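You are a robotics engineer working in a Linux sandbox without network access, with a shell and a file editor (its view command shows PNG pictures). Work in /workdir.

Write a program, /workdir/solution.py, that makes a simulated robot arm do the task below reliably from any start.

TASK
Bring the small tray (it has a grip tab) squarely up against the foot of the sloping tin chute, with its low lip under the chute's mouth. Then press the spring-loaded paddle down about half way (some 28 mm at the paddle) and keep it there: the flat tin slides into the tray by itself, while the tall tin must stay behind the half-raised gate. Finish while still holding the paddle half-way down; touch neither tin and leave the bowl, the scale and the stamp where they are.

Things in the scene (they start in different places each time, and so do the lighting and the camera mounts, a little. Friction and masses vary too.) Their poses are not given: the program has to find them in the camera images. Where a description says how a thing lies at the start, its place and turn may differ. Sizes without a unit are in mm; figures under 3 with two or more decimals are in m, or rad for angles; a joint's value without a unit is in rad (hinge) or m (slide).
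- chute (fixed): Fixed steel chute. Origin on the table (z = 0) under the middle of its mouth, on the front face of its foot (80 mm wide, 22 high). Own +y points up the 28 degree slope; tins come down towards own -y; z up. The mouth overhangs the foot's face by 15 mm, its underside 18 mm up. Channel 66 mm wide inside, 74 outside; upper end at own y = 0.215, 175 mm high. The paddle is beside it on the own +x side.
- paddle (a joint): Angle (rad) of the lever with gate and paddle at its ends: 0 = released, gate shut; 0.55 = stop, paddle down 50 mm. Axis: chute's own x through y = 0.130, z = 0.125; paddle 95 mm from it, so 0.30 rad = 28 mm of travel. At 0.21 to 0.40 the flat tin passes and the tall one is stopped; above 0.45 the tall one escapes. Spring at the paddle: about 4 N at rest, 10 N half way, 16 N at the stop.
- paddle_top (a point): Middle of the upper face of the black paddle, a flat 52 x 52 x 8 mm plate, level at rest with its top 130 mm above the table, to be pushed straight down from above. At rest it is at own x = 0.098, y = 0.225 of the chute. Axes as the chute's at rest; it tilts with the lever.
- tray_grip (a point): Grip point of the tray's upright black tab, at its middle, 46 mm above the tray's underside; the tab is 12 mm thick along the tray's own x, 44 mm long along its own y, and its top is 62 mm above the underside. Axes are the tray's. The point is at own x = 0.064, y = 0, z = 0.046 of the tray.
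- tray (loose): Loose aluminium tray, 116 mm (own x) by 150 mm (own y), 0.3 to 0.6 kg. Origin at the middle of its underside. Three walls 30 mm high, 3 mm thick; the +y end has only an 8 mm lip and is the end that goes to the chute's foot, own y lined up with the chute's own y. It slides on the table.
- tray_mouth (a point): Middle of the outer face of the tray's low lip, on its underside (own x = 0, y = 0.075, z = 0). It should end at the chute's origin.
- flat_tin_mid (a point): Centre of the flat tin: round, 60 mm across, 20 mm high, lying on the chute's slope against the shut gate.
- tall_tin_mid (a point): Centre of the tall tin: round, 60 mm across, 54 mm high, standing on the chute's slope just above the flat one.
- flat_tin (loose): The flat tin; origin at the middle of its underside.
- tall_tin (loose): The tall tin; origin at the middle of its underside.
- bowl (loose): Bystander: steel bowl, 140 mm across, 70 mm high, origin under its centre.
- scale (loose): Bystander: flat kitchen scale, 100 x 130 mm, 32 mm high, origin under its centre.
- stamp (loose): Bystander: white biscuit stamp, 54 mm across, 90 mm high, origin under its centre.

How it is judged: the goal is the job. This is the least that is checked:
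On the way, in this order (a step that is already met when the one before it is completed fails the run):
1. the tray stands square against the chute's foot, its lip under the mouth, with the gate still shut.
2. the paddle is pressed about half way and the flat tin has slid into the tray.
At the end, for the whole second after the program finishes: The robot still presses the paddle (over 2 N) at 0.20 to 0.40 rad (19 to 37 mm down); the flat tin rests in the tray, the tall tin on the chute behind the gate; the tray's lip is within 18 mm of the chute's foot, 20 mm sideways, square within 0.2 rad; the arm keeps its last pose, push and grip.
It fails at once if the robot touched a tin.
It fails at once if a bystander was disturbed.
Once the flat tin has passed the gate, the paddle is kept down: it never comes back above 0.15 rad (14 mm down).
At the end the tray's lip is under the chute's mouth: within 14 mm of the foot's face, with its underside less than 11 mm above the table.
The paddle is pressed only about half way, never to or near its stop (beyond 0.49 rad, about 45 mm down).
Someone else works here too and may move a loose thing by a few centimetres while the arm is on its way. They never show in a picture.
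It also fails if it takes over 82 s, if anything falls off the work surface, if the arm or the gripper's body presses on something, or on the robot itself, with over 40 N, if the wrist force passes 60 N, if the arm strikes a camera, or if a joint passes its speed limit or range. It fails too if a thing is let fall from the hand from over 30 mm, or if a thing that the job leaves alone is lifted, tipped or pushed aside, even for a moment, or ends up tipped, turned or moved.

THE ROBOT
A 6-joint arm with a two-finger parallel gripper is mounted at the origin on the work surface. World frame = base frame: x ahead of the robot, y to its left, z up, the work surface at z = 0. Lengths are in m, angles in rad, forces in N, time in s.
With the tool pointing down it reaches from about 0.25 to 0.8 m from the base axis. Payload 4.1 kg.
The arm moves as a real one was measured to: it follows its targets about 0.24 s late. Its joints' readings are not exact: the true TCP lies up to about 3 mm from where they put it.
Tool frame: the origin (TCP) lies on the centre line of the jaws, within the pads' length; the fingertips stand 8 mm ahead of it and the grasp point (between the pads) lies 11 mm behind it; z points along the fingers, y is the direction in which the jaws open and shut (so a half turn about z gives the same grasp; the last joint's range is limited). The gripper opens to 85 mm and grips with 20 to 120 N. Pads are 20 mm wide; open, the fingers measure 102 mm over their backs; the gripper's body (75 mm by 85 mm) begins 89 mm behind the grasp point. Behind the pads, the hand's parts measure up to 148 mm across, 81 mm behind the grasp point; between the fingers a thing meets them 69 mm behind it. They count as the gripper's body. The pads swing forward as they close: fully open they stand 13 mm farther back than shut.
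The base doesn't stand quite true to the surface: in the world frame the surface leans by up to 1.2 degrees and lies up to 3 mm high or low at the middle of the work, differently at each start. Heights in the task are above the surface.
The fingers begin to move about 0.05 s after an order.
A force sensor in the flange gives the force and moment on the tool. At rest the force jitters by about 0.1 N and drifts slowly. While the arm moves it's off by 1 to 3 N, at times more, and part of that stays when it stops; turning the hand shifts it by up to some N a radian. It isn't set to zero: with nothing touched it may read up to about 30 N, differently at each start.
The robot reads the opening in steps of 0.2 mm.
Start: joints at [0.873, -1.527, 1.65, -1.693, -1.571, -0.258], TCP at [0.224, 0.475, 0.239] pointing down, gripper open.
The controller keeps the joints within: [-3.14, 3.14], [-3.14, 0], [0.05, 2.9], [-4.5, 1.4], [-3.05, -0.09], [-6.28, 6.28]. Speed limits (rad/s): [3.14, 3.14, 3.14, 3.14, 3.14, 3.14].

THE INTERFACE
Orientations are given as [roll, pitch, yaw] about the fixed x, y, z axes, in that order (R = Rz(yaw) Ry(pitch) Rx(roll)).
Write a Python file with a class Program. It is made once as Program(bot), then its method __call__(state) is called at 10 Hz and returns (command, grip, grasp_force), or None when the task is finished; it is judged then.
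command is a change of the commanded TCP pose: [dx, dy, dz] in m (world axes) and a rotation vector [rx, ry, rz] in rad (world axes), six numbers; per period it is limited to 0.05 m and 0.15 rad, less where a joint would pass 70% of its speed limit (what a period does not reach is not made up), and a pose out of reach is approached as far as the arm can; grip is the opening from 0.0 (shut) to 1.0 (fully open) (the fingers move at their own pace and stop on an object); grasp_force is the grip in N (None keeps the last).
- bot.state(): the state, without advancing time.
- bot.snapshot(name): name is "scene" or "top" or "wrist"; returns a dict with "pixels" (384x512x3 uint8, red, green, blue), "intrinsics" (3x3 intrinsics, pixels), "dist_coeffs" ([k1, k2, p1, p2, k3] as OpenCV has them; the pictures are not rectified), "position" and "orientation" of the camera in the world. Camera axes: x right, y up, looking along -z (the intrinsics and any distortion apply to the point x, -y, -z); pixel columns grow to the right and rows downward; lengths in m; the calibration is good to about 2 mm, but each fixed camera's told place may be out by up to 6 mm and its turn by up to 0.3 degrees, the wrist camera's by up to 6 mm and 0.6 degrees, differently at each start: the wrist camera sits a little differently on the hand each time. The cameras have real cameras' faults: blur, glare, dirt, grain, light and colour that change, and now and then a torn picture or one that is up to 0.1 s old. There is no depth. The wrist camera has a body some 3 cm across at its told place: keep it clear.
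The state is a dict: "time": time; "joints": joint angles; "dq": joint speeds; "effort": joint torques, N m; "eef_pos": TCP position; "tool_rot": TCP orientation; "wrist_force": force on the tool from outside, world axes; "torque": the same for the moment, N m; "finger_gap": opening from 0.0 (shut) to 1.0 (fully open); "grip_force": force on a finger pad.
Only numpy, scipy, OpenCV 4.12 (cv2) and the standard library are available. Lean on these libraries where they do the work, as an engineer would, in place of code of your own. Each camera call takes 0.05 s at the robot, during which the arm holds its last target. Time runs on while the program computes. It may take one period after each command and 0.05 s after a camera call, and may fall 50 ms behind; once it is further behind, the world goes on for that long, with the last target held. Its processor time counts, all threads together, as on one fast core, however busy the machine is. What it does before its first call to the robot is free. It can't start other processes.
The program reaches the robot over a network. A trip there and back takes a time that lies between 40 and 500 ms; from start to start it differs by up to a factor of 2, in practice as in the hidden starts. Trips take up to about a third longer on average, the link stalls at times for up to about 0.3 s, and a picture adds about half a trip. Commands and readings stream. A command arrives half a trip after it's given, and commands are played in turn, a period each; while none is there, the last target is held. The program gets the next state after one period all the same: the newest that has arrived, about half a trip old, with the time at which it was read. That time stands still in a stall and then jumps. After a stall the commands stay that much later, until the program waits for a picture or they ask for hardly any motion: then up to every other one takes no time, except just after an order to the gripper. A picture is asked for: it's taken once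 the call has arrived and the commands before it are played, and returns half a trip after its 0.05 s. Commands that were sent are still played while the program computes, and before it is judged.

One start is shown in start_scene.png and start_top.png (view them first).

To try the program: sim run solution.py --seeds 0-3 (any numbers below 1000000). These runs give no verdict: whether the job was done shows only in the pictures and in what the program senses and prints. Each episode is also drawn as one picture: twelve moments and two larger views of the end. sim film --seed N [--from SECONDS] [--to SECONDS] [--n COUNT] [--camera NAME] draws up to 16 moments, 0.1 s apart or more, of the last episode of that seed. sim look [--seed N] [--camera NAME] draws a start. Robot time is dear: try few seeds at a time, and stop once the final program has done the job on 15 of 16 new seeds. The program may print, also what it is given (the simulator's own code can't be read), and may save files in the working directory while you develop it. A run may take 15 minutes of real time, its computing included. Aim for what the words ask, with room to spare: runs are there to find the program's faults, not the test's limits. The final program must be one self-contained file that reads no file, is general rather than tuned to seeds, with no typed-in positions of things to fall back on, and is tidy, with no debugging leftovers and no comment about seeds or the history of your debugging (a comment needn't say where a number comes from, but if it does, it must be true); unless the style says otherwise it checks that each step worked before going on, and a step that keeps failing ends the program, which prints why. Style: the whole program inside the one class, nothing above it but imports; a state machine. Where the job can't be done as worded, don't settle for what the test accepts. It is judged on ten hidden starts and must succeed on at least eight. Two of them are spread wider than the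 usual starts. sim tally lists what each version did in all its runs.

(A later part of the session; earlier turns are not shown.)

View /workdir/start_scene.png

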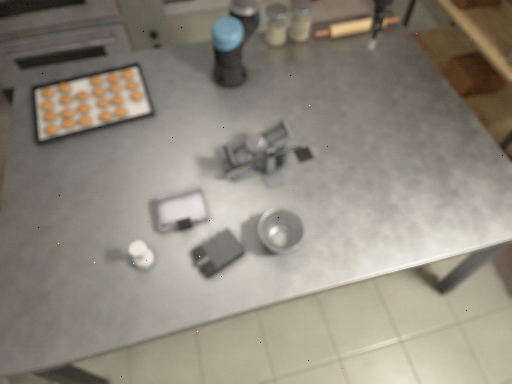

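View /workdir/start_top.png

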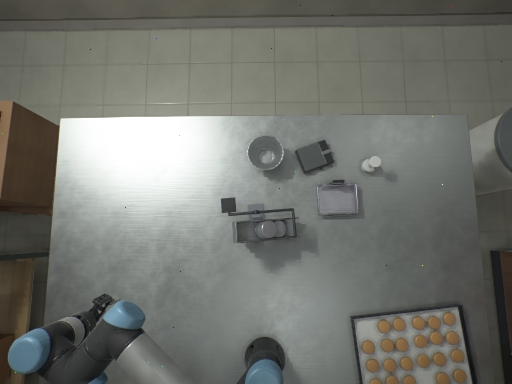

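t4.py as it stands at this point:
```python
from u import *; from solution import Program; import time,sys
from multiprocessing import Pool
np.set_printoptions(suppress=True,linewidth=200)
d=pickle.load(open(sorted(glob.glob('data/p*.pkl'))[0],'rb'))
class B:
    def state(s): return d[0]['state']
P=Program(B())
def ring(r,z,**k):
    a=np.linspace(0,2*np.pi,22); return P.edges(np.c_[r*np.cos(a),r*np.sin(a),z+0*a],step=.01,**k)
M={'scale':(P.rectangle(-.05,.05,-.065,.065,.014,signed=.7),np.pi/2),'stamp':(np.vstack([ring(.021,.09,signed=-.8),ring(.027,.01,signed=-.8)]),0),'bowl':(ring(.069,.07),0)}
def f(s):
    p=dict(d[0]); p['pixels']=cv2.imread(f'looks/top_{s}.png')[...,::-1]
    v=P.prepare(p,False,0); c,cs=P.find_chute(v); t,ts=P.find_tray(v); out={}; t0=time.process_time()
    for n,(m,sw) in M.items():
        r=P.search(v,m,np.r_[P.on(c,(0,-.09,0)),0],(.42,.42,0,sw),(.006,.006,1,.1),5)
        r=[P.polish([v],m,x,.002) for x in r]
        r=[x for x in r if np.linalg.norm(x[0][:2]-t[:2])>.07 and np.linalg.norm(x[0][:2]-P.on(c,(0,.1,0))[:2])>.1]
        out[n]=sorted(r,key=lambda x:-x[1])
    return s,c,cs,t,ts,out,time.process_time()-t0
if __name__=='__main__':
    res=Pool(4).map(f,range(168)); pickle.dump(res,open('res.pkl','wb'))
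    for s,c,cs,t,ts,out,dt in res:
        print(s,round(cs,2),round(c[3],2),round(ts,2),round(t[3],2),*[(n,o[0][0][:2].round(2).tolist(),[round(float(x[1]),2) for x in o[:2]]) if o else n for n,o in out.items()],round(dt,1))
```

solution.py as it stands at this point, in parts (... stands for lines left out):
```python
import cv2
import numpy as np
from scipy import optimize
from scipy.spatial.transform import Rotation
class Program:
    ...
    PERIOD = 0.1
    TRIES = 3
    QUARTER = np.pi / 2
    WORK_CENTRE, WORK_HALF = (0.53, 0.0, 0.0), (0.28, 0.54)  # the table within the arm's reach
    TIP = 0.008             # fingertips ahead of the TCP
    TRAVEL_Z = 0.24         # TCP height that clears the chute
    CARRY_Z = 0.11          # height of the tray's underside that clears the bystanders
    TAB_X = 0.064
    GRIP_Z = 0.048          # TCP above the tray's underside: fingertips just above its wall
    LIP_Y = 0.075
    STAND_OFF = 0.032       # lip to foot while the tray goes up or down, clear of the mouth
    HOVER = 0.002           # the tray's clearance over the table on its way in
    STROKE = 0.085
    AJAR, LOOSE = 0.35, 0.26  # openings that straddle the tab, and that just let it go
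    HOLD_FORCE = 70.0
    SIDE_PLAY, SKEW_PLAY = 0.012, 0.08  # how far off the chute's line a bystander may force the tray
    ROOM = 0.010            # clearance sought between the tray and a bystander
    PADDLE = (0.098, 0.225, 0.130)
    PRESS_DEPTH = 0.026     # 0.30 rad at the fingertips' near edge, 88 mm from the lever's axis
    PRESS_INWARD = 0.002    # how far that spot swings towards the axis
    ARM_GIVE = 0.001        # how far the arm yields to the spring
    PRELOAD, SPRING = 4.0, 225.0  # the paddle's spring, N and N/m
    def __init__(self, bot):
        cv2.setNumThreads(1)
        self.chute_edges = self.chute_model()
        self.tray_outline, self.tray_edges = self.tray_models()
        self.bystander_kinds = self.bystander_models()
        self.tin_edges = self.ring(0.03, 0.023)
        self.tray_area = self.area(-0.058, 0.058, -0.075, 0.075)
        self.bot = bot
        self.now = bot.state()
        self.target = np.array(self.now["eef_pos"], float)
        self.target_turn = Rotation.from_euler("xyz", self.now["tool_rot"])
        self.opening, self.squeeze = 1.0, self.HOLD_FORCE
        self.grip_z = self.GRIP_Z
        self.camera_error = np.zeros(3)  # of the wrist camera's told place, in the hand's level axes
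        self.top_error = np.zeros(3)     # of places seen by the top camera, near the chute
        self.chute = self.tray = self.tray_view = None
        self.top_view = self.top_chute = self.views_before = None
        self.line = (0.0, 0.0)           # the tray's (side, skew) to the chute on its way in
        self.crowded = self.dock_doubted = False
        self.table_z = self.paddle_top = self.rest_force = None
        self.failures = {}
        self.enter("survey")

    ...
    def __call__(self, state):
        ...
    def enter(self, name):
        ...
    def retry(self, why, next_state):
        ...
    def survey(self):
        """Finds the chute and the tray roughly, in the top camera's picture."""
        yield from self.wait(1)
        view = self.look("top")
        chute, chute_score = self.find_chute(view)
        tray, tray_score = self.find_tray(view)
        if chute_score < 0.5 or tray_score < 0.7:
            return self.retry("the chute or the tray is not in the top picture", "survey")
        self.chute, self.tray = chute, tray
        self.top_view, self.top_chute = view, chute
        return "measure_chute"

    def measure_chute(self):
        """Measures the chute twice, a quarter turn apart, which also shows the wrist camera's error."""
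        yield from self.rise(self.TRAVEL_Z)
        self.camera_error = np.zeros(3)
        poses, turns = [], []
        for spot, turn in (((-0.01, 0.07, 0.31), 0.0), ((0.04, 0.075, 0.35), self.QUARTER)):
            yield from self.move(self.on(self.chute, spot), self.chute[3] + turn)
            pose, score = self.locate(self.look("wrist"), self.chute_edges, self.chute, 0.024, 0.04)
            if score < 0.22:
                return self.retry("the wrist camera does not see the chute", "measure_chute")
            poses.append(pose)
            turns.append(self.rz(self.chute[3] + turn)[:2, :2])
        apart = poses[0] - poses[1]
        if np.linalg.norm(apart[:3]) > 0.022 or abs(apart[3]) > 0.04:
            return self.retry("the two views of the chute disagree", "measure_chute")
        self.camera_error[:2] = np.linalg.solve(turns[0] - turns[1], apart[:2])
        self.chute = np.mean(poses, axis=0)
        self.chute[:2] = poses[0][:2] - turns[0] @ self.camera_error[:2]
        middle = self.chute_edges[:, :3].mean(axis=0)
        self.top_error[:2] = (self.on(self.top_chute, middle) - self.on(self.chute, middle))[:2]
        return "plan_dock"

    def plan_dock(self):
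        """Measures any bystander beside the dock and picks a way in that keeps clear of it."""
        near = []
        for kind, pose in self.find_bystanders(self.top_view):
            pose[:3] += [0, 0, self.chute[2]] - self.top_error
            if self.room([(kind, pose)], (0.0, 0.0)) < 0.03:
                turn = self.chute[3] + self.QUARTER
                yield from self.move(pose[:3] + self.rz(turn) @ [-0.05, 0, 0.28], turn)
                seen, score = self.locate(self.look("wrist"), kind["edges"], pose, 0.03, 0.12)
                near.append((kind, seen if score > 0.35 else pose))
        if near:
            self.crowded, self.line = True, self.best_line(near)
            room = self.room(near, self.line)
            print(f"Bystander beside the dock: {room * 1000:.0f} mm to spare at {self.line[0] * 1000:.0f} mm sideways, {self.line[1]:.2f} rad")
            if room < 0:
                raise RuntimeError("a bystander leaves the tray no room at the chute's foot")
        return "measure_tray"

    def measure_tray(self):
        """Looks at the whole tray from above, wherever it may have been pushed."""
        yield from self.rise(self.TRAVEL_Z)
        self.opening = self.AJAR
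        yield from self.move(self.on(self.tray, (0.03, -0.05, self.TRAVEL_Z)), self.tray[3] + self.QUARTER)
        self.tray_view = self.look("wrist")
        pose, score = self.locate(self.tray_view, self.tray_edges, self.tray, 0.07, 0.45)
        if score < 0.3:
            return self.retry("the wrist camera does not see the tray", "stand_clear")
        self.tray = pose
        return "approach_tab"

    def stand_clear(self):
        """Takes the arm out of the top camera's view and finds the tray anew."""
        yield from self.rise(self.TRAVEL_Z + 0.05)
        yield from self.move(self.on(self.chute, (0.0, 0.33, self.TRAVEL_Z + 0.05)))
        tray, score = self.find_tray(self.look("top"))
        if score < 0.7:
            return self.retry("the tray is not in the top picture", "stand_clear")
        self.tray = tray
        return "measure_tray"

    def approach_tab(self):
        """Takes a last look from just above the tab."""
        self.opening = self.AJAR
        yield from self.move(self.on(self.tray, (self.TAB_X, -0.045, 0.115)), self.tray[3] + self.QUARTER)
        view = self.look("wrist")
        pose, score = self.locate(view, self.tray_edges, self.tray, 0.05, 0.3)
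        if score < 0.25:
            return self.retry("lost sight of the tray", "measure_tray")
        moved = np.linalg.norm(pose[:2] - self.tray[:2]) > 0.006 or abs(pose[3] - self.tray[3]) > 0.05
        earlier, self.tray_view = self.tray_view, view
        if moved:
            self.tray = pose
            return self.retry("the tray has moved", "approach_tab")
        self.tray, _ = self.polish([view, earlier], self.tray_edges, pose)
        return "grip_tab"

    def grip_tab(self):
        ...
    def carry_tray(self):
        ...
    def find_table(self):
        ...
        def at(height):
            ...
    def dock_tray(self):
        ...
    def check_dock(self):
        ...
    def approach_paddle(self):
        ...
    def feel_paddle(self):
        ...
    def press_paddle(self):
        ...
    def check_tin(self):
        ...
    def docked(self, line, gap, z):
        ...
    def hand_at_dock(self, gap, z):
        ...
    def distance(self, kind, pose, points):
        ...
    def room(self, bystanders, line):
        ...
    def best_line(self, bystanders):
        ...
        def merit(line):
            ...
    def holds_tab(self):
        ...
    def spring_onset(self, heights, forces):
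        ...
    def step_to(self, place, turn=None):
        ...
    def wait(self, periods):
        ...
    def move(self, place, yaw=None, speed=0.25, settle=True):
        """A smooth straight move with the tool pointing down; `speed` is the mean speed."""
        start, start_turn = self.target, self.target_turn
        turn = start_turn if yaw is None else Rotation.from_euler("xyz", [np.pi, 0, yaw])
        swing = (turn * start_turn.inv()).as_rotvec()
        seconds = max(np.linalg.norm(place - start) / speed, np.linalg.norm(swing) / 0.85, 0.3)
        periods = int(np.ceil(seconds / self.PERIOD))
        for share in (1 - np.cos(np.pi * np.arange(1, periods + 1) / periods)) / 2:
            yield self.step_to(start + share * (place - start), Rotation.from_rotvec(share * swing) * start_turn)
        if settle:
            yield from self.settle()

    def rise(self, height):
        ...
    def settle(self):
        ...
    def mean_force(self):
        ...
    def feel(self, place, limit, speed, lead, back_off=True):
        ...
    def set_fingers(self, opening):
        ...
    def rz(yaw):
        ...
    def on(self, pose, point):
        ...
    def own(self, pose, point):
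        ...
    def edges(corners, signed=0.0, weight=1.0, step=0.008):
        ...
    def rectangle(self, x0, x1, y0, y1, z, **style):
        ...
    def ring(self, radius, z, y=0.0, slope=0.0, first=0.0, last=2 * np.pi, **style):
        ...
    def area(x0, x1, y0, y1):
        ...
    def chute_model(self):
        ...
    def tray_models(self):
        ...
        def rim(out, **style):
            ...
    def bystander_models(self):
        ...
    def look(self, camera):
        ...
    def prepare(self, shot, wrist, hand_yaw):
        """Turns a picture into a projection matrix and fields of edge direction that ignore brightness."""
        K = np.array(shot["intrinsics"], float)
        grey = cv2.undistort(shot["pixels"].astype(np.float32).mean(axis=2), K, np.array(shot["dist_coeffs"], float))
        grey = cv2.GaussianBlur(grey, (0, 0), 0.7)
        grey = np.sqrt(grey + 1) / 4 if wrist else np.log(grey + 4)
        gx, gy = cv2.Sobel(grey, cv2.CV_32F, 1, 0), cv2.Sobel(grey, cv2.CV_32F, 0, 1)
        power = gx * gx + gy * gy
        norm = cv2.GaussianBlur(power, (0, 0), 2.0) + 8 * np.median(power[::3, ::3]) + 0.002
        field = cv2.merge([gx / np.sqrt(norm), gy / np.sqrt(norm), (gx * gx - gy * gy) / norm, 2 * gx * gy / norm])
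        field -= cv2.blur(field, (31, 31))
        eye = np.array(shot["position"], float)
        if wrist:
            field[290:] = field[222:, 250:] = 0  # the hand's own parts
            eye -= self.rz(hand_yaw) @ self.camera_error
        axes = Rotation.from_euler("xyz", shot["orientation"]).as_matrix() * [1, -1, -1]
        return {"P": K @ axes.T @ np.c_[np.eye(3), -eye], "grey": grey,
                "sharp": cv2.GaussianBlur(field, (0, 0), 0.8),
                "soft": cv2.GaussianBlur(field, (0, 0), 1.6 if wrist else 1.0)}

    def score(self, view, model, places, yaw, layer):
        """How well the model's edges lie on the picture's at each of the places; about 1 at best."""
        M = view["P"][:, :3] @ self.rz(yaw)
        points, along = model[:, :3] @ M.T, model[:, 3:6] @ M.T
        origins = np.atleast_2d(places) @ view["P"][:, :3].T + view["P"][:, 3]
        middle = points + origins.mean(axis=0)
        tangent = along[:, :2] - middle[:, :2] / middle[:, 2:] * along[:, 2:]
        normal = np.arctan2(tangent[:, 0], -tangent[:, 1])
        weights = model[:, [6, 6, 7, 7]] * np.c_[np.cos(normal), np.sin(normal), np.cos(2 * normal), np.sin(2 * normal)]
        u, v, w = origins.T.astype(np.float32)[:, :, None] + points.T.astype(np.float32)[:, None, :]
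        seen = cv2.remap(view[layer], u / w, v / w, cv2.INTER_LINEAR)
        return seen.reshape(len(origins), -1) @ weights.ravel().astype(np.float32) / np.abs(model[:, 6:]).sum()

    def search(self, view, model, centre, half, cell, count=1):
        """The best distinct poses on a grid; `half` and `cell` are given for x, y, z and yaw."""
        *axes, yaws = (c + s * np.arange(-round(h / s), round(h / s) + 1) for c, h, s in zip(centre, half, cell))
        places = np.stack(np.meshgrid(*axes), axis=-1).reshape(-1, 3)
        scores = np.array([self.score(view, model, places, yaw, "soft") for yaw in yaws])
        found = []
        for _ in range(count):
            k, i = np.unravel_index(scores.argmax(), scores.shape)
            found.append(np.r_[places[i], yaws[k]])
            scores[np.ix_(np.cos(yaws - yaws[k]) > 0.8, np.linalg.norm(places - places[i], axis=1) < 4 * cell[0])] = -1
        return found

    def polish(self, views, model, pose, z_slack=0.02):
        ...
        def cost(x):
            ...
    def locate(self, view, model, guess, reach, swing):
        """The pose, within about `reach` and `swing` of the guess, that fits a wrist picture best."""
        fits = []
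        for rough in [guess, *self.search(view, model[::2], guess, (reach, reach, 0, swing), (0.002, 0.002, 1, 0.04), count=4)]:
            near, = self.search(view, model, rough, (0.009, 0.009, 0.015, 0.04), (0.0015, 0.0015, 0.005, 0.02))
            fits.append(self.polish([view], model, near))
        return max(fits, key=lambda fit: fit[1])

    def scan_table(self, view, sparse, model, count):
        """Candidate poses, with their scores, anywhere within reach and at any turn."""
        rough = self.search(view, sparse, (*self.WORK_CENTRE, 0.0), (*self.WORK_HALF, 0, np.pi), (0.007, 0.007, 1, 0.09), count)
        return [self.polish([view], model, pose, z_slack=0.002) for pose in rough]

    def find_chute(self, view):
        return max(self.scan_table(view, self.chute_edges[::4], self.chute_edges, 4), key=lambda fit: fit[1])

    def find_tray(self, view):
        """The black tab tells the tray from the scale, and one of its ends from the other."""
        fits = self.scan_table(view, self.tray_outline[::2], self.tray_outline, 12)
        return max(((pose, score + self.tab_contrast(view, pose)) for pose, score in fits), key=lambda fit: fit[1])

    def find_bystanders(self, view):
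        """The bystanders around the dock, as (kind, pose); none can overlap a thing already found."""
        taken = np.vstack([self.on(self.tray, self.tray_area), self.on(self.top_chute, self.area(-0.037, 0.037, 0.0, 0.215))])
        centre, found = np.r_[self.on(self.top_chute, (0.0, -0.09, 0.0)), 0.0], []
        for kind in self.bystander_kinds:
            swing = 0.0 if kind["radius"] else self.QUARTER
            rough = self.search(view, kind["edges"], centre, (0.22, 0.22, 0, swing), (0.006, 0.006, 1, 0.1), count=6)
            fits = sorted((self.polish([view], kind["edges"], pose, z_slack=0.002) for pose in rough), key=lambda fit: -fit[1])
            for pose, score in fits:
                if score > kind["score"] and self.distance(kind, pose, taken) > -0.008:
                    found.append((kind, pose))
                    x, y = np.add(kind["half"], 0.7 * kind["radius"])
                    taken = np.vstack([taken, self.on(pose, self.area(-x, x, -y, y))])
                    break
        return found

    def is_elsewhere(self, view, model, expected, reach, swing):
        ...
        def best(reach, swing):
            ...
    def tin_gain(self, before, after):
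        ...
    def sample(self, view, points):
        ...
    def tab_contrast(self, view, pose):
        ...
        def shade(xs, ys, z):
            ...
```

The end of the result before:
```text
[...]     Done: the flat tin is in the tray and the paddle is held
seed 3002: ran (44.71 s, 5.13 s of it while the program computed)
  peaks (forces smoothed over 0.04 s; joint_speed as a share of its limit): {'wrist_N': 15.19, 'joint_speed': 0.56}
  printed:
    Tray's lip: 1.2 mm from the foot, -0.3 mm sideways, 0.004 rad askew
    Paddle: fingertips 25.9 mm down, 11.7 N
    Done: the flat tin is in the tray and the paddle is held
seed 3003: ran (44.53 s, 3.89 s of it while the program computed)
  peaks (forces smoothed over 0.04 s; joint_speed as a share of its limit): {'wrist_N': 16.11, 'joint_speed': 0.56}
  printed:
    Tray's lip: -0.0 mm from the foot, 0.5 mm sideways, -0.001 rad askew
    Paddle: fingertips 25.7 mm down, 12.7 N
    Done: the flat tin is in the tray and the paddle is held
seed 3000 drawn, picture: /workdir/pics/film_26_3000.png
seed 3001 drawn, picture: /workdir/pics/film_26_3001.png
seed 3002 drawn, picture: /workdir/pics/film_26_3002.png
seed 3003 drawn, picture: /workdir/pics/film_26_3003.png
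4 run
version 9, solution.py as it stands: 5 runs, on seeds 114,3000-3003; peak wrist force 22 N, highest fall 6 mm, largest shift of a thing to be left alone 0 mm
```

```bash
cd /workdir; sim run solution.py --seeds 3004-3009 | grep -v drawn; sim tally | tail -1
```

```bash
cd /workdir; sim run solution.py --seeds 3010-3015 | grep -v drawn; sim tally | tail -1; python3 -c "
import cv2,glob,numpy as np
ims=[]
for s in range(3000,3016):
    i=cv2.imread(sorted(glob.glob(f'pics/film_*_{s}.png'))[-1])
    a=cv2.resize(i[675+140:675+310,600+170:600+430],(494,323),interpolation=cv2.INTER_CUBIC); cv2.putText(a,str(s),(4,20),0,.7,(0,255,255),2); ims.append(a)
cv2.imwrite('m.png',np.vstack([np.hstack(ims[k:k+4]) for k in range(0,16,4)]))"
```

View /workdir/m.png

```text
seed 3004: ran (48.16 s, 4.37 s of it while the program computed)
  peaks (forces smoothed over 0.04 s; joint_speed as a share of its limit): {'wrist_N': 19.38, 'joint_speed': 0.56}
  printed:
    Tray's lip: 2.2 mm from the foot, -0.1 mm sideways, 0.002 rad askew
    Paddle: fingertips 25.8 mm down, 11.9 N
    Done: the flat tin is in the tray and the paddle is held
seed 3005: ran (48.67 s, 3.53 s of it while the program computed)
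  peaks (forces smoothed over 0.04 s; joint_speed as a share of its limit): {'wrist_N': 19.25, 'joint_speed': 0.56}; upsets: ['tray was moved 35 mm at 12.1 s']
  printed:
    approach_tab: the tray has moved; trying again
    Tray's lip: 0.6 mm from the foot, -0.2 mm sideways, 0.001 rad askew
    Paddle: fingertips 25.8 mm down, 12.1 N
    Done: the flat tin is in the tray and the paddle is held
seed 3006: ran (46.9 s, 3.11 s of it while the program computed)
  peaks (forces smoothed over 0.04 s; joint_speed as a share of its limit): {'wrist_N': 18.95, 'joint_speed': 0.54}; upsets: ['tray was moved 27 mm at 11.5 s']
  printed:
    approach_tab: the tray has moved; trying again
    Tray's lip: 0.2 mm from the foot, -0.7 mm sideways, 0.005 rad askew
    Paddle: fingertips 25.6 mm down, 12.3 N
    Done: the flat tin is in the tray and the paddle is held
seed 3007: stopped at 14.91 s: the force at the wrist passed 60 N (14.91 s, 3.62 s of it while the program computed)
  peaks (forces smoothed over 0.04 s; joint_speed as a share of its limit): {'wrist_N': 85.99, 'joint_speed': 0.39}
seed 3008: ran (47.31 s, 4.19 s of it while the program computed)
  peaks (forces smoothed over 0.04 s; joint_speed as a share of its limit): {'wrist_N': 14.7, 'joint_speed': 0.54}; upsets: ['tray was moved 26 mm at 12.8 s']
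  printed:
    approach_tab: the tray has moved; trying again
    Tray's lip: 1.8 mm from the foot, -0.7 mm sideways, 0.001 rad askew
    Paddle: fingertips 25.6 mm down, 12.6 N
    Done: the flat tin is in the tray and the paddle is held
seed 3009: ran (46.11 s, 4.47 s of it while the program computed)
  peaks (forces smoothed over 0.04 s; joint_speed as a share of its limit): {'wrist_N': 21.96, 'joint_speed': 0.56}; upsets: ['tray was moved 21 mm at 11.3 s']
  printed:
    Tray's lip: 1.1 mm from the foot, -1.2 mm sideways, 0.002 rad askew
    Paddle: fingertips 25.9 mm down, 12.7 N
    Done: the flat tin is in the tray and the paddle is held
6 run
version 9, solution.py as it stands: 11 runs, on seeds 114,3000-3009; peak wrist force 86 N, highest fall 6 mm, largest shift of a thing to be left alone 0 mm
```

```text
seed 3010: ran (43.09 s, 4.01 s of it while the program computed)
  peaks (forces smoothed over 0.04 s; joint_speed as a share of its limit): {'wrist_N': 16.12, 'joint_speed': 0.57}; upsets: ['tray was moved 18 mm at 9.7 s']
  printed:
    Tray's lip: 2.2 mm from the foot, -0.7 mm sideways, 0.002 rad askew
    Paddle: fingertips 25.9 mm down, 12.2 N
    Done: the flat tin is in the tray and the paddle is held
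seed 3011: ran (44.23 s, 4.9 s of it while the program computed)
  peaks (forces smoothed over 0.04 s; joint_speed as a share of its limit): {'wrist_N': 20.0, 'joint_speed': 0.56}; upsets: ['tray was moved 27 mm at 10.8 s']
  printed:
    Tray's lip: 1.9 mm from the foot, 0.1 mm sideways, 0.004 rad askew
    Paddle: fingertips 25.8 mm down, 11.7 N
    Done: the flat tin is in the tray and the paddle is held
seed 3012: ran (44.08 s, 4.14 s of it while the program computed)
  peaks (forces smoothed over 0.04 s; joint_speed as a share of its limit): {'wrist_N': 18.38, 'joint_speed': 0.57}
  printed:
    Tray's lip: 2.2 mm from the foot, -0.7 mm sideways, 0.011 rad askew
    Paddle: fingertips 26.0 mm down, 11.9 N
    Done: the flat tin is in the tray and the paddle is held
seed 3013: ran (43.98 s, 4.36 s of it while the program computed)
  peaks (forces smoothed over 0.04 s; joint_speed as a share of its limit): {'wrist_N': 16.78, 'joint_speed': 0.56}
  printed:
    Tray's lip: 1.0 mm from the foot, -0.3 mm sideways, 0.001 rad askew
    Paddle: fingertips 25.9 mm down, 12.2 N
    Done: the flat tin is in the tray and the paddle is held
seed 3014: ran (57.28 s, 3.78 s of it while the program computed)
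  peaks (forces smoothed over 0.04 s; joint_speed as a share of its limit): {'wrist_N': 14.61, 'joint_speed': 0.55}; upsets: ['tray was moved 22 mm at 15.6 s']
  printed:
    Bystander beside the dock: 6 mm to spare at -12 mm sideways, -0.08 rad
    Tray's lip: 3.1 mm from the foot, -13.8 mm sideways, -0.060 rad askew
    Paddle: fingertips 25.8 mm down, 12.6 N
    Done: the flat tin is in the tray and the paddle is held
seed 3015: ran (45.43 s, 3.57 s of it while the program computed)
  peaks (forces smoothed over 0.04 s; joint_speed as a share of its limit): {'wrist_N': 15.74, 'joint_speed': 0.55}; upsets: ['tray was moved 17 mm at 10.2 s']
  printed:
    Tray's lip: 0.1 mm from the foot, -0.1 mm sideways, 0.001 rad askew
    Paddle: fingertips 25.8 mm down, 12.8 N
    Done: the flat tin is in the tray and the paddle is held
6 run
version 9, solution.py as it stands: 17 runs, on seeds 114,3000-3015; peak wrist force 86 N, highest fall 6 mm, largest shift of a thing to be left alone 0 mm
```

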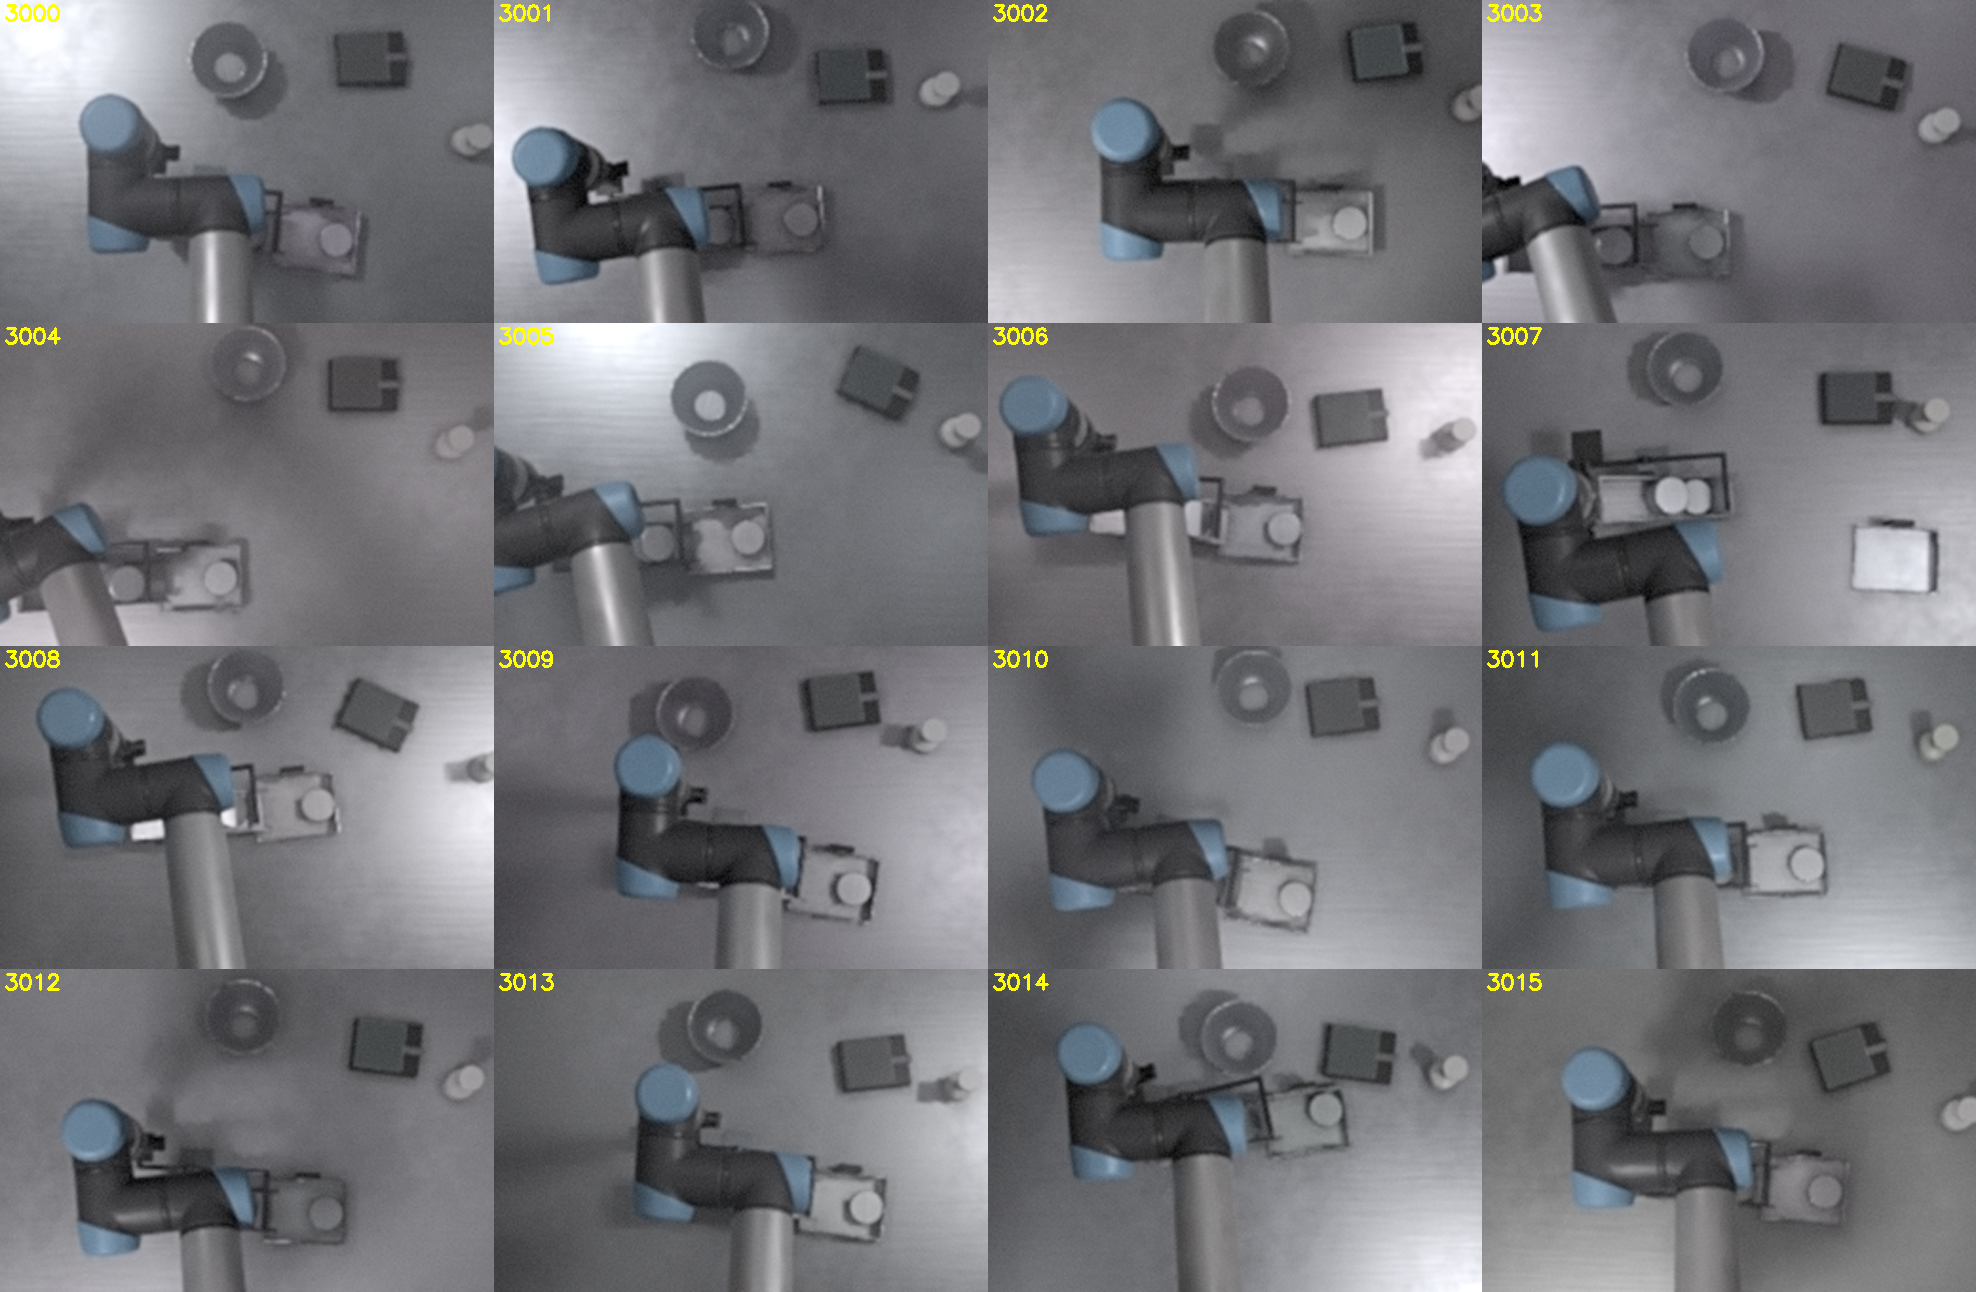

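```bash
cd /workdir; f=$(sim look --seed 3007 --camera top | cut -d' ' -f2); mv $f looks/top_3007.png; cat > t12.py <<'E'
from t4 import *
p=dict(d[0]); p['pixels']=cv2.imread('looks/top_3007.png')[...,::-1]
v=P.prepare(p,False,0); print(P.find_chute(v))
for q,s in P.scan_table(v,P.tray_outline[::2],P.tray_outline,12): print(q.round(3),round(s,2),round(P.tab_contrast(v,q),2))
cv2.imwrite('m.png',cv2.resize(p['pixels'][110:280,170:420,::-1],None,fx=5,fy=5,interpolation=cv2.INTER_CUBIC))
E
python3 t12.py; for s in $(seq 168 330); do f=$(sim look --seed $s --camera top | cut -d' ' -f2); mv $f looks/top_$s.png; done
```

View /workdir/m.png

```text
(array([ 0.57750162, -0.00322851, -0.00006649,  0.08180459]), np.float64(0.9158132752517202))
[ 0.591  0.155  0.    -3.069] 0.8 0.07
[ 0.593  0.072 -0.    -2.941] 0.6 0.03
[0.584 0.066 0.    0.125] 0.69 0.09
[ 0.575  0.156 -0.     0.145] 0.64 0.1
[ 0.768 -0.247 -0.    -3.034] 0.55 0.06
[ 0.701  0.149 -0.001  3.125] 0.59 0.13
[ 0.78 -0.23 -0.   -1.54] 0.51 0.18
[ 0.734 -0.244  0.     1.511] 0.51 0.28
[ 0.581  0.1   -0.     0.087] 0.52 0.09
[ 0.784 -0.245  0.     1.606] 0.5 0.29
[0.584 0.054 0.    0.038] 0.54 0.03
[ 0.708  0.076  0.    -2.975] 0.52 0.08
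```

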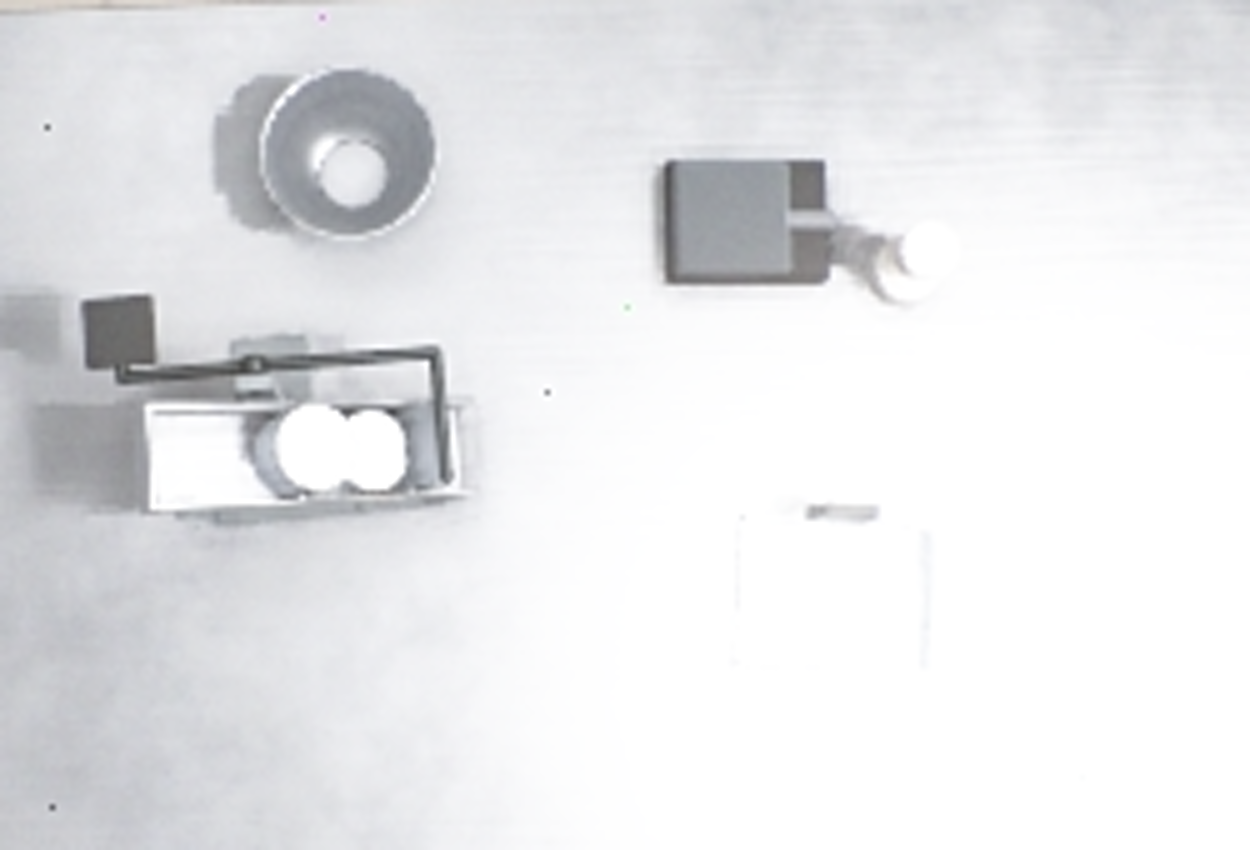

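```bash
cd /workdir; cp solution.py v9.py; python3 - <<'E'
s=open('solution.py').read()
def rep(a,b):
    global s
    assert s.count(a)==1,a
    s=s.replace(a,b)
def between(a,b,new):
    global s
    i=s.index(a); j=s.index(b,i); s=s[:i]+new+s[j:]
rep('''        grey = np.sqrt(grey + 1) / 4 if wrist else np.log(grey + 4)
''','''        glare = -0.15 * np.log(260 - grey)  # brings out what is left of edges near white
        grey = glare + (np.sqrt(grey + 1) / 4 if wrist else np.log(grey + 4))
''')
rep("cell, count=1):","cell, count=1, allowed=None):")
rep('''        places = np.stack(np.meshgrid(*axes), axis=-1).reshape(-1, 3)
''','''        places = np.stack(np.meshgrid(*axes), axis=-1).reshape(-1, 3)
        if allowed:
            places = places[allowed(places)]
''')
rep("sparse, model, count):","sparse, model, count, allowed=None):")
rep("1, 0.09), count)","1, 0.09), count, allowed)")
between('''    def find_tray''','''    def find_bystanders''','''    def off_chute(self, places):
        """Whether the tray's middle could be at these places without the tray overlapping the chute."""
        x, y, _ = self.own(self.chute, places).T
        return (np.abs(x - 0.02) > 0.11) | (np.abs(y - 0.11) > 0.16)

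    def tray_candidates(self, view):
        """Possible trays, best first. The black tab tells it from the scale, and its ends apart."""
        fits = self.scan_table(view, self.tray_outline[::2], self.tray_outline, 12, self.off_chute)
        return sorted(((pose, score + self.tab_contrast(view, pose)) for pose, score in fits), key=lambda fit: -fit[1])

''')
open('solution.py','w').write(s)
E
for s in $(seq 0 59) 3007; do f=$(sim look --seed $s --camera scene | cut -d' ' -f2); mv $f looks/scene_$s.png; done
cat > t13.py <<'E'
from t4 import *
import os
def g(s):
    o=[s]
    for n,k in(('top',0),('scene',1)):
        if not os.path.exists(f'looks/{n}_{s}.png'): continue
        p=dict(d[k]); p['pixels']=cv2.imread(f'looks/{n}_{s}.png')[...,::-1]
        v=P.prepare(p,False,0); P.chute,cs=P.find_chute(v); c=P.tray_candidates(v); t=c[0][0]
        nx=[x[1] for x in c if np.linalg.norm(x[0][:2]-t[:2])>.03 or np.cos(x[0][3]-t[3])<.8]
        o.append((P.chute,cs,t,c[0][1],nx[0]))
    return o
if __name__=='__main__':
    res=Pool(4).map(g,list(range(331))+[3007]); pickle.dump(res,open('res2.pkl','wb'))
    print('top: lowest chute',sorted(round(r[1][1],2) for r in res)[:8],'max yaw',max(abs(r[1][0][3]) for r in res))
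    for r in sorted(res,key=lambda r:r[1][3]-r[1][4])[:14]: print(r[0],r[1][2].round(2),np.round(r[1][3:],2))
    print('implausible',[r[0] for r in res if abs(r[1][2][3])>.5 or r[1][2][0]>.68],'low',sorted(round(r[1][3],2) for r in res)[:12],'false high',sorted(round(r[1][4],2) for r in res)[-12:])
    for r in res:
        if len(r)>2:
            a,b=[P.own(x[0],x[2][:3])[:2] for x in r[1:]]; print(r[0],'chute',round(r[2][1],2),'OK ' if np.linalg.norm(a-b)<.04 and np.cos(r[1][2][3]-r[2][2][3])>.9 else 'BAD',np.round(r[2][3:],2),end=' | ')
E
cat > t14.py <<'E'
from t4 import *
def g(f):
    r=pickle.load(open(f,'rb')); rng=np.random.default_rng(0); N=[];T=[];C=[]
    for i,g,(q,sc) in r['F']:
        p=r['S'][i]; P.camera_error=p['e']; v=P.prepare(p,True,p['yaw'])
        if p['st'] in('measure_chute','plan_dock'):
            for k in range(4):
                c=P.on(q,(0,rng.uniform(.05,.18),0)) if p['st']=='measure_chute' else q[:3]*[1,1,0]
                N.append(P.locate(v,P.tray_edges,np.r_[c,q[3]+k*np.pi/2],.07,.45)[1])
            if p['st']=='measure_chute': a=P.locate(v,P.chute_edges,g,.024,.04); C.append((round(a[1],2),round(1e3*np.linalg.norm((a[0]-q)[:3]),1)))
        else:
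            a=P.locate(v,P.tray_edges,g,.07,.45); T.append((p['st'][:3],round(a[1],2),round(1e3*np.linalg.norm((a[0]-q)[:3]),1)))
            if p['st']=='measure_tray': T.append(('flip',round(P.locate(v,P.tray_edges,q+[0,0,0,np.pi],.07,.45)[1],2),round(P.tab_contrast(v,q),2)))
    print(f[-8:],'null',round(max(N),2),str(C+T).replace('np.float64','').replace('np.float32',''),flush=True)
if __name__=='__main__': Pool(4).map(g,sorted(glob.glob('data/r*'))[1:])
E
export OMP_NUM_THREADS=1; python3 t13.py; echo; python3 t14.py
```

```text
top: lowest chute [np.float64(0.6), np.float64(0.61), np.float64(0.63), np.float64(0.64), np.float64(0.65), np.float64(0.66), np.float64(0.66), np.float64(0.67)] max yaw 0.22745783511928255
319 [ 0.73 -0.25  0.    1.5 ] [1. 1.]
64 [ 0.48 -0.17 -0.   -0.43] [0.89 0.88]
294 [ 0.59 -0.28 -0.   -3.2 ] [0.78 0.76]
88 [ 0.49 -0.13 -0.   -0.25] [0.99 0.95]
3007 [ 0.46 -0.31 -0.   -0.05] [0.83 0.78]
69 [ 0.53 -0.19 -0.    0.13] [1.04 0.98]
81 [ 0.49 -0.3  -0.    0.38] [1.05 0.98]
142 [ 0.47 -0.32 -0.    0.13] [1.08 1.  ]
230 [ 0.4  -0.35 -0.    0.02] [1.09 1.  ]
217 [ 0.62 -0.24 -0.    0.18] [0.98 0.89]
286 [ 0.45 -0.27 -0.   -0.24] [1.   0.91]
46 [ 0.58 -0.18  0.   -0.33] [0.99 0.89]
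21 [ 0.51 -0.24 -0.   -0.21] [1.05 0.94]
83 [ 0.57 -0.21 -0.   -0.11] [1.04 0.94]
implausible [294, 319] low [np.float64(0.78), np.float64(0.83), np.float64(0.83), np.float64(0.89), np.float64(0.89), np.float64(0.91), np.float64(0.92), np.float64(0.92), np.float64(0.95), np.float64(0.96), np.float64(0.96), np.float64(0.98)] false high [np.float64(1.0), np.float64(1.0), np.float64(1.0), np.float64(1.0), np.float64(1.01), np.float64(1.01), np.float64(1.01), np.float64(1.01), np.float64(1.01), np.float64(1.01), np.float64(1.02), np.float64(1.06)]
0 chute 0.45 BAD [0.78 0.68] | 1 chute 0.55 BAD [0.85 0.83] | 2 chute 0.57 OK  [0.96 0.94] | 3 chute 0.51 OK  [0.96 0.93] | 4 chute 0.53 OK  [0.97 0.87] | 5 chute 0.45 BAD [0.88 0.76] | 6 chute 0.56 OK  [0.87 0.83] | 7 chute 0.4 BAD [0.92 0.9 ] | 8 chute 0.55 OK  [0.96 0.76] | 9 chute 0.5 OK  [0.84 0.73] | 10 chute 0.52 BAD [0.86 0.8 ] | 11 chute 0.5 OK  [0.96 0.87] | 12 chute 0.5 BAD [0.79 0.71] | 13 chute 0.47 OK  [0.79 0.78] | 14 chute 0.48 OK  [0.77 0.71] | 15 chute 0.39 OK  [0.81 0.73] | 16 chute 0.48 OK  [0.81 0.73] | 17 chute 0.51 OK  [0.93 0.91] | 18 chute 0.42 OK  [0.9  0.83] | 19 chute 0.47 OK  [0.78 0.72] | 20 chute 0.52 OK  [0.95 0.83] | 21 chute 0.44 OK  [0.77 0.55] | 22 chute 0.53 OK  [0.9  0.77] | 23 chute 0.52 OK  [0.82 0.8 ] | 24 chute 0.54 BAD [0.95 0.94] | 25 chute 0.46 OK  [0.9  0.74] | 26 chute 0.52 BAD [0.91 0.86] | 27 chute 0.48 OK  [0.95 0.8 ] | 28 chute 0.49 BAD [0.77 0.77] | 29 chute 0.52 OK  [0.92 0.72] | 30 chute 0.45 OK  [0.8  0.76] | 31 chute 0.57 OK  [0.98 0.74] | 32 chute 0.52 OK  [0.95 0.92] | 33 chute 0.37 OK  [0.95 0.94] | 34 chute 0.48 OK  [0.77 0.76] | 35 chute 0.54 OK  [0.93 0.85] | 36 chute 0.49 OK  [0.84 0.76] | 37 chute 0.52 OK  [0.81 0.81] | 38 chute 0.51 OK  [0.88 0.8 ] | 39 chute 0.47 OK  [0.84 0.72] | 40 chute 0.51 BAD [1.01 0.85] | 41 chute 0.56 OK  [0.88 0.81] | 42 chute 0.5 OK  [0.81 0.76] | 43 chute 0.46 OK  [0.89 0.77] | 44 chute 0.49 OK  [0.94 0.84] | 45 chute 0.45 BAD [0.74 0.71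] | 46 chute 0.54 OK  [0.84 0.75] | 47 chute 0.61 OK  [0.95 0.83] | 48 chute 0.38 BAD [0.86 0.77] | 49 chute 0.47 OK  [0.93 0.77] | 50 chute 0.52 BAD [0.84 0.83] | 51 chute 0.42 OK  [0.68 0.64] | 52 chute 0.48 OK  [0.84 0.82] | 53 chute 0.54 BAD [0.76 0.75] | 54 chute 0.52 OK  [0.89 0.88] | 55 chute 0.49 BAD [0.9  0.76] | 56 chute 0.49 OK  [0.77 0.76] | 57 chute 0.55 BAD [0.84 0.8 ] | 58 chute 0.54 OK  [0.95 0.78] | 59 chute 0.55 OK  [0.96 0.86] | 3007 chute 0.57 OK  [0.87 0.75] | 
2607.pkl null 0.43 [((0.88), (0.4)), ((0.87), (0.1)), ('mea', (0.89), (0.0)), ('flip', (0.59), (0.3)), ('app', (0.8), (0.2)), ('che', (0.72), (0.2))]
4606.pkl null 0.44 [((0.82), (0.4)), ((0.82), (0.0)), ('mea', (0.83), (0.1)), ('flip', (0.49), (0.3)), ('app', (0.76), (0.0)), ('che', (0.71), (0.2))]
4209.pkl null 0.38 [((0.57), (0.4)), ((0.58), (0.0)), ('mea', (0.66), (0.0)), ('flip', (0.51), (0.3)), ('app', (0.68), (0.1)), ('che', (0.59), (0.1))]
3698.pkl null 0.3 [((0.4), (0.1)), ((0.54), (0.1)), ('mea', (0.7), (0.0)), ('flip', (0.41), (0.3)), ('app', (0.56), (0.1)), ('che', (0.56), (0.1))]
5055.pkl null 0.39 [((0.77), (0.3)), ((0.81), (0.1)), ('mea', (0.88), (0.2)), ('flip', (0.61), (0.3)), ('app', (0.85), (0.1)), ('app', (0.82), (0.1)), ('che', (0.65), (0.3))]
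5535.pkl null 0.42 [((0.75), (0.1)), ((0.68), (0.1)), ('mea', (0.7), (0.1)), ('flip', (0.44), (0.3)), ('app', (0.72), (0.1)), ('che', (0.64), (0.0))]
3061.pkl null 0.4 [((0.77), (0.1)), ((0.81), (0.0)), ('mea', (0.88), (0.2)), ('flip', (0.61), (0.3)), ('app', (0.84), (0.1)), ('app', (0.83), (0.0)), ('che', (0.7), (0.3))]
3575.pkl null 0.39 [((0.8), (0.1)), ((0.77), (0.4)), ('mea', (0.81), (0.1)), ('flip', (0.54), (0.3)), ('app', (0.76), (0.1)), ('che', (0.46), (25.6)), ('app', (0.41), (0.3)), ('app', (0.41), (0.2)), ('che', (0.56), (0.1))]
4192.pkl null 0.32 [((0.49), (0.0)), ((0.56), (0.2)), ('mea', (0.65), (0.1)), ('flip', (0.45), (0.22)), ('app', (0.64), (0.1)), ('app', (0.6), (0.1)), ('che', (0.62), (0.3))]
4641.pkl null 0.4 [((0.88), (0.3)), ((0.91), (0.2)), ('mea', (0.88), (0.1)), ('flip', (0.62), (0.3)), ('app', (0.8), (0.0)), ('che', (0.7), (0.1))]
```

```bash
cd /workdir; python3 - <<'E'
s=open('solution.py').read()
def rep(a,b):
    global s
    assert s.count(a)==1,a
    s=s.replace(a,b)
def between(a,b,new):
    global s
    i=s.index(a); j=s.index(b,i); s=s[:i]+new+s[j:]
rep('''        self.line = (0.0, 0.0)           # the tray's (side, skew) to the chute on its way in
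        self.crowded = self.dock_doubted = False
''','''        self.line = None                 # the tray's (side, skew) to the chute on its way in
        self.not_tray = []               # places where the wrist camera found no tray
        self.tray_sure = self.crowded = self.dock_doubted = False
''')
between('''        chute, chute_score''','''        return "measure_chute"''','''        self.chute, score = self.find_chute(view)
        if score < 0.5:
            return self.retry("the chute is not in the top picture", "survey")
        if not self.find_tray(view):
            return self.retry("neither fixed camera sees the tray", "survey")
        self.top_view, self.top_chute = view, self.chute
''')
# measure_tray now comes before plan_dock
i=s.index("    def plan_dock"); j=s.index("    def measure_tray"); k=s.index("    def approach_tab")
plan=s[i:j].replace('return "measure_tray"','return "approach_tab"').replace('''        if near:
            self.crowded, self.line = True, self.best_line(near)
''','''        self.crowded, self.line = bool(near), self.best_line(near)
        if near:
''')
s=s[:i].replace('return "plan_dock"','return "measure_tray"')+'''    def measure_tray(self):
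        """Confirms the tray from a safe height: that it is the tray, where it is now, and which end is which."""
        yield from self.rise(self.TRAVEL_Z)
        self.opening = self.AJAR
        turn = self.tray[3] + self.QUARTER
        if np.cos(turn - self.now["tool_rot"][2]) < 0:
            turn += np.pi
        yield from self.move(self.tray[:3] + self.rz(turn) @ [-0.05, -0.03, self.TRAVEL_Z], turn)
        self.tray_view = self.look("wrist")
        fits = [self.locate(self.tray_view, self.tray_edges, self.tray + [0, 0, 0, flip], 0.06, 0.3) for flip in (0.0, np.pi)]
        pose, score = max(fits, key=lambda fit: fit[1])
        if score < (0.35 if self.tray_sure else 0.48) or not self.could_be_tray(pose[:3]):
            if not self.tray_sure:
                self.not_tray.append(self.tray[:3])
            return self.retry("the wrist camera does not see the tray", "stand_clear")
        self.tray, self.tray_sure, self.not_tray = pose, True, []
        return "plan_dock" if self.line is None else "approach_tab"

    def stand_clear(self):
        """Takes the arm out of the top camera's view and finds the tray anew."""
        yield from self.rise(self.TRAVEL_Z + 0.05)
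        yield from self.move(self.on(self.chute, (0.0, 0.33, self.TRAVEL_Z + 0.05)))
        if not self.find_tray(self.look("top")):
            return self.retry("neither fixed camera sees the tray", "stand_clear")
        return "measure_tray"

'''+plan+s[k:]
rep('''        if score < 0.25:
''','''        if score < 0.3 or not self.could_be_tray(pose[:3]):
''')
rep('''        seconds = max(''','''        if abs(self.now["joints"][5] - swing[2]) > 5.2:  # go round the other way, within the last joint's range
            swing *= 1 - 2 * np.pi / np.linalg.norm(swing)
        seconds = max(''')
between('''    def off_chute''','''    def find_bystanders''','''    def could_be_tray(self, places):
        """Whether the tray's middle could be at these places: not on the chute, nor where it was ruled out."""
        x, y, _ = self.own(self.chute, places).T
        possible = (np.abs(x - 0.02) > 0.11) | (np.abs(y - 0.11) > 0.16)
        for place in self.not_tray:
            possible &= np.linalg.norm(places - place, axis=-1) > 0.05
        return possible

    def likeliest_tray(self, view):
        """The black tab helps to tell the tray from the scale."""
        fits = self.scan_table(view, self.tray_outline[::2], self.tray_outline, 12, self.could_be_tray)
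        return max(((pose, score + self.tab_contrast(view, pose)) for pose, score in fits), key=lambda fit: fit[1])

    def find_tray(self, top_view):
        """Sets the tray's rough pose and says whether it was seen. Glare can hide it from the top camera."""
        best = self.likeliest_tray(top_view)
        if best[1] < (0.9 if self.not_tray else 0.7):
            best = max(best, self.likeliest_tray(self.look("scene")), key=lambda fit: fit[1])
        self.tray, self.tray_sure = best[0], best[1] > 1.05
        return best[1] > 0.6

''')
open('solution.py','w').write(s)
E
python3 - <<'E'
import numpy as np
from solution import Program
from t4 import P
P.chute=np.array([.5,0,0,0.]); P.not_tray=[np.array([.7,-.2,0])]
print(P.could_be_tray(np.array([.5,-.075,0])),P.could_be_tray(np.array([.7,-.21,0])),P.could_be_tray(np.array([[.5,.1,0],[.5,-.3,0]])),P.best_line([]))
E
for s in 3007 319 294; do sim run solution.py --seeds $s | grep -v drawn; done; sim tally | tail -1
```

```text
True False [False  True] (np.float64(0.0), np.float64(0.0))
seed 3007: ran (45.25 s, 4.1 s of it while the program computed)
  peaks (forces smoothed over 0.04 s; joint_speed as a share of its limit): {'wrist_N': 15.76, 'joint_speed': 0.54}; upsets: ['tray was moved 22 mm at 12.4 s']
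  printed:
    approach_tab: the tray has moved; trying again
    Tray's lip: 2.7 mm from the foot, -0.4 mm sideways, 0.005 rad askew
    Paddle: fingertips 25.6 mm down, 12.3 N
    Done: the flat tin is in the tray and the paddle is held
1 run
seed 319: ran (44.63 s, 4.2 s of it while the program computed)
  peaks (forces smoothed over 0.04 s; joint_speed as a share of its limit): {'wrist_N': 21.04, 'joint_speed': 0.58}; upsets: ['tray was moved 15 mm at 11.9 s']
  printed:
    approach_tab: the tray has moved; trying again
    Tray's lip: 0.5 mm from the foot, -0.4 mm sideways, 0.003 rad askew
    Paddle: fingertips 26.1 mm down, 12.7 N
    Done: the flat tin is in the tray and the paddle is held
1 run
seed 294: ran (54.3 s, 6.78 s of it while the program computed)
  peaks (forces smoothed over 0.04 s; joint_speed as a share of its limit): {'wrist_N': 19.75, 'joint_speed': 0.56}
  printed:
    measure_tray: the wrist camera does not see the tray; trying again
    Tray's lip: -1.6 mm from the foot, -0.6 mm sideways, 0.005 rad askew
    Paddle: fingertips 25.9 mm down, 12.2 N
    Done: the flat tin is in the tray and the paddle is held
1 run
version 10, solution.py as it stands: 3 runs, on seeds 294,319,3007; peak wrist force 21 N, highest fall 5 mm, largest shift of a thing to be left alone 0 mm
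```

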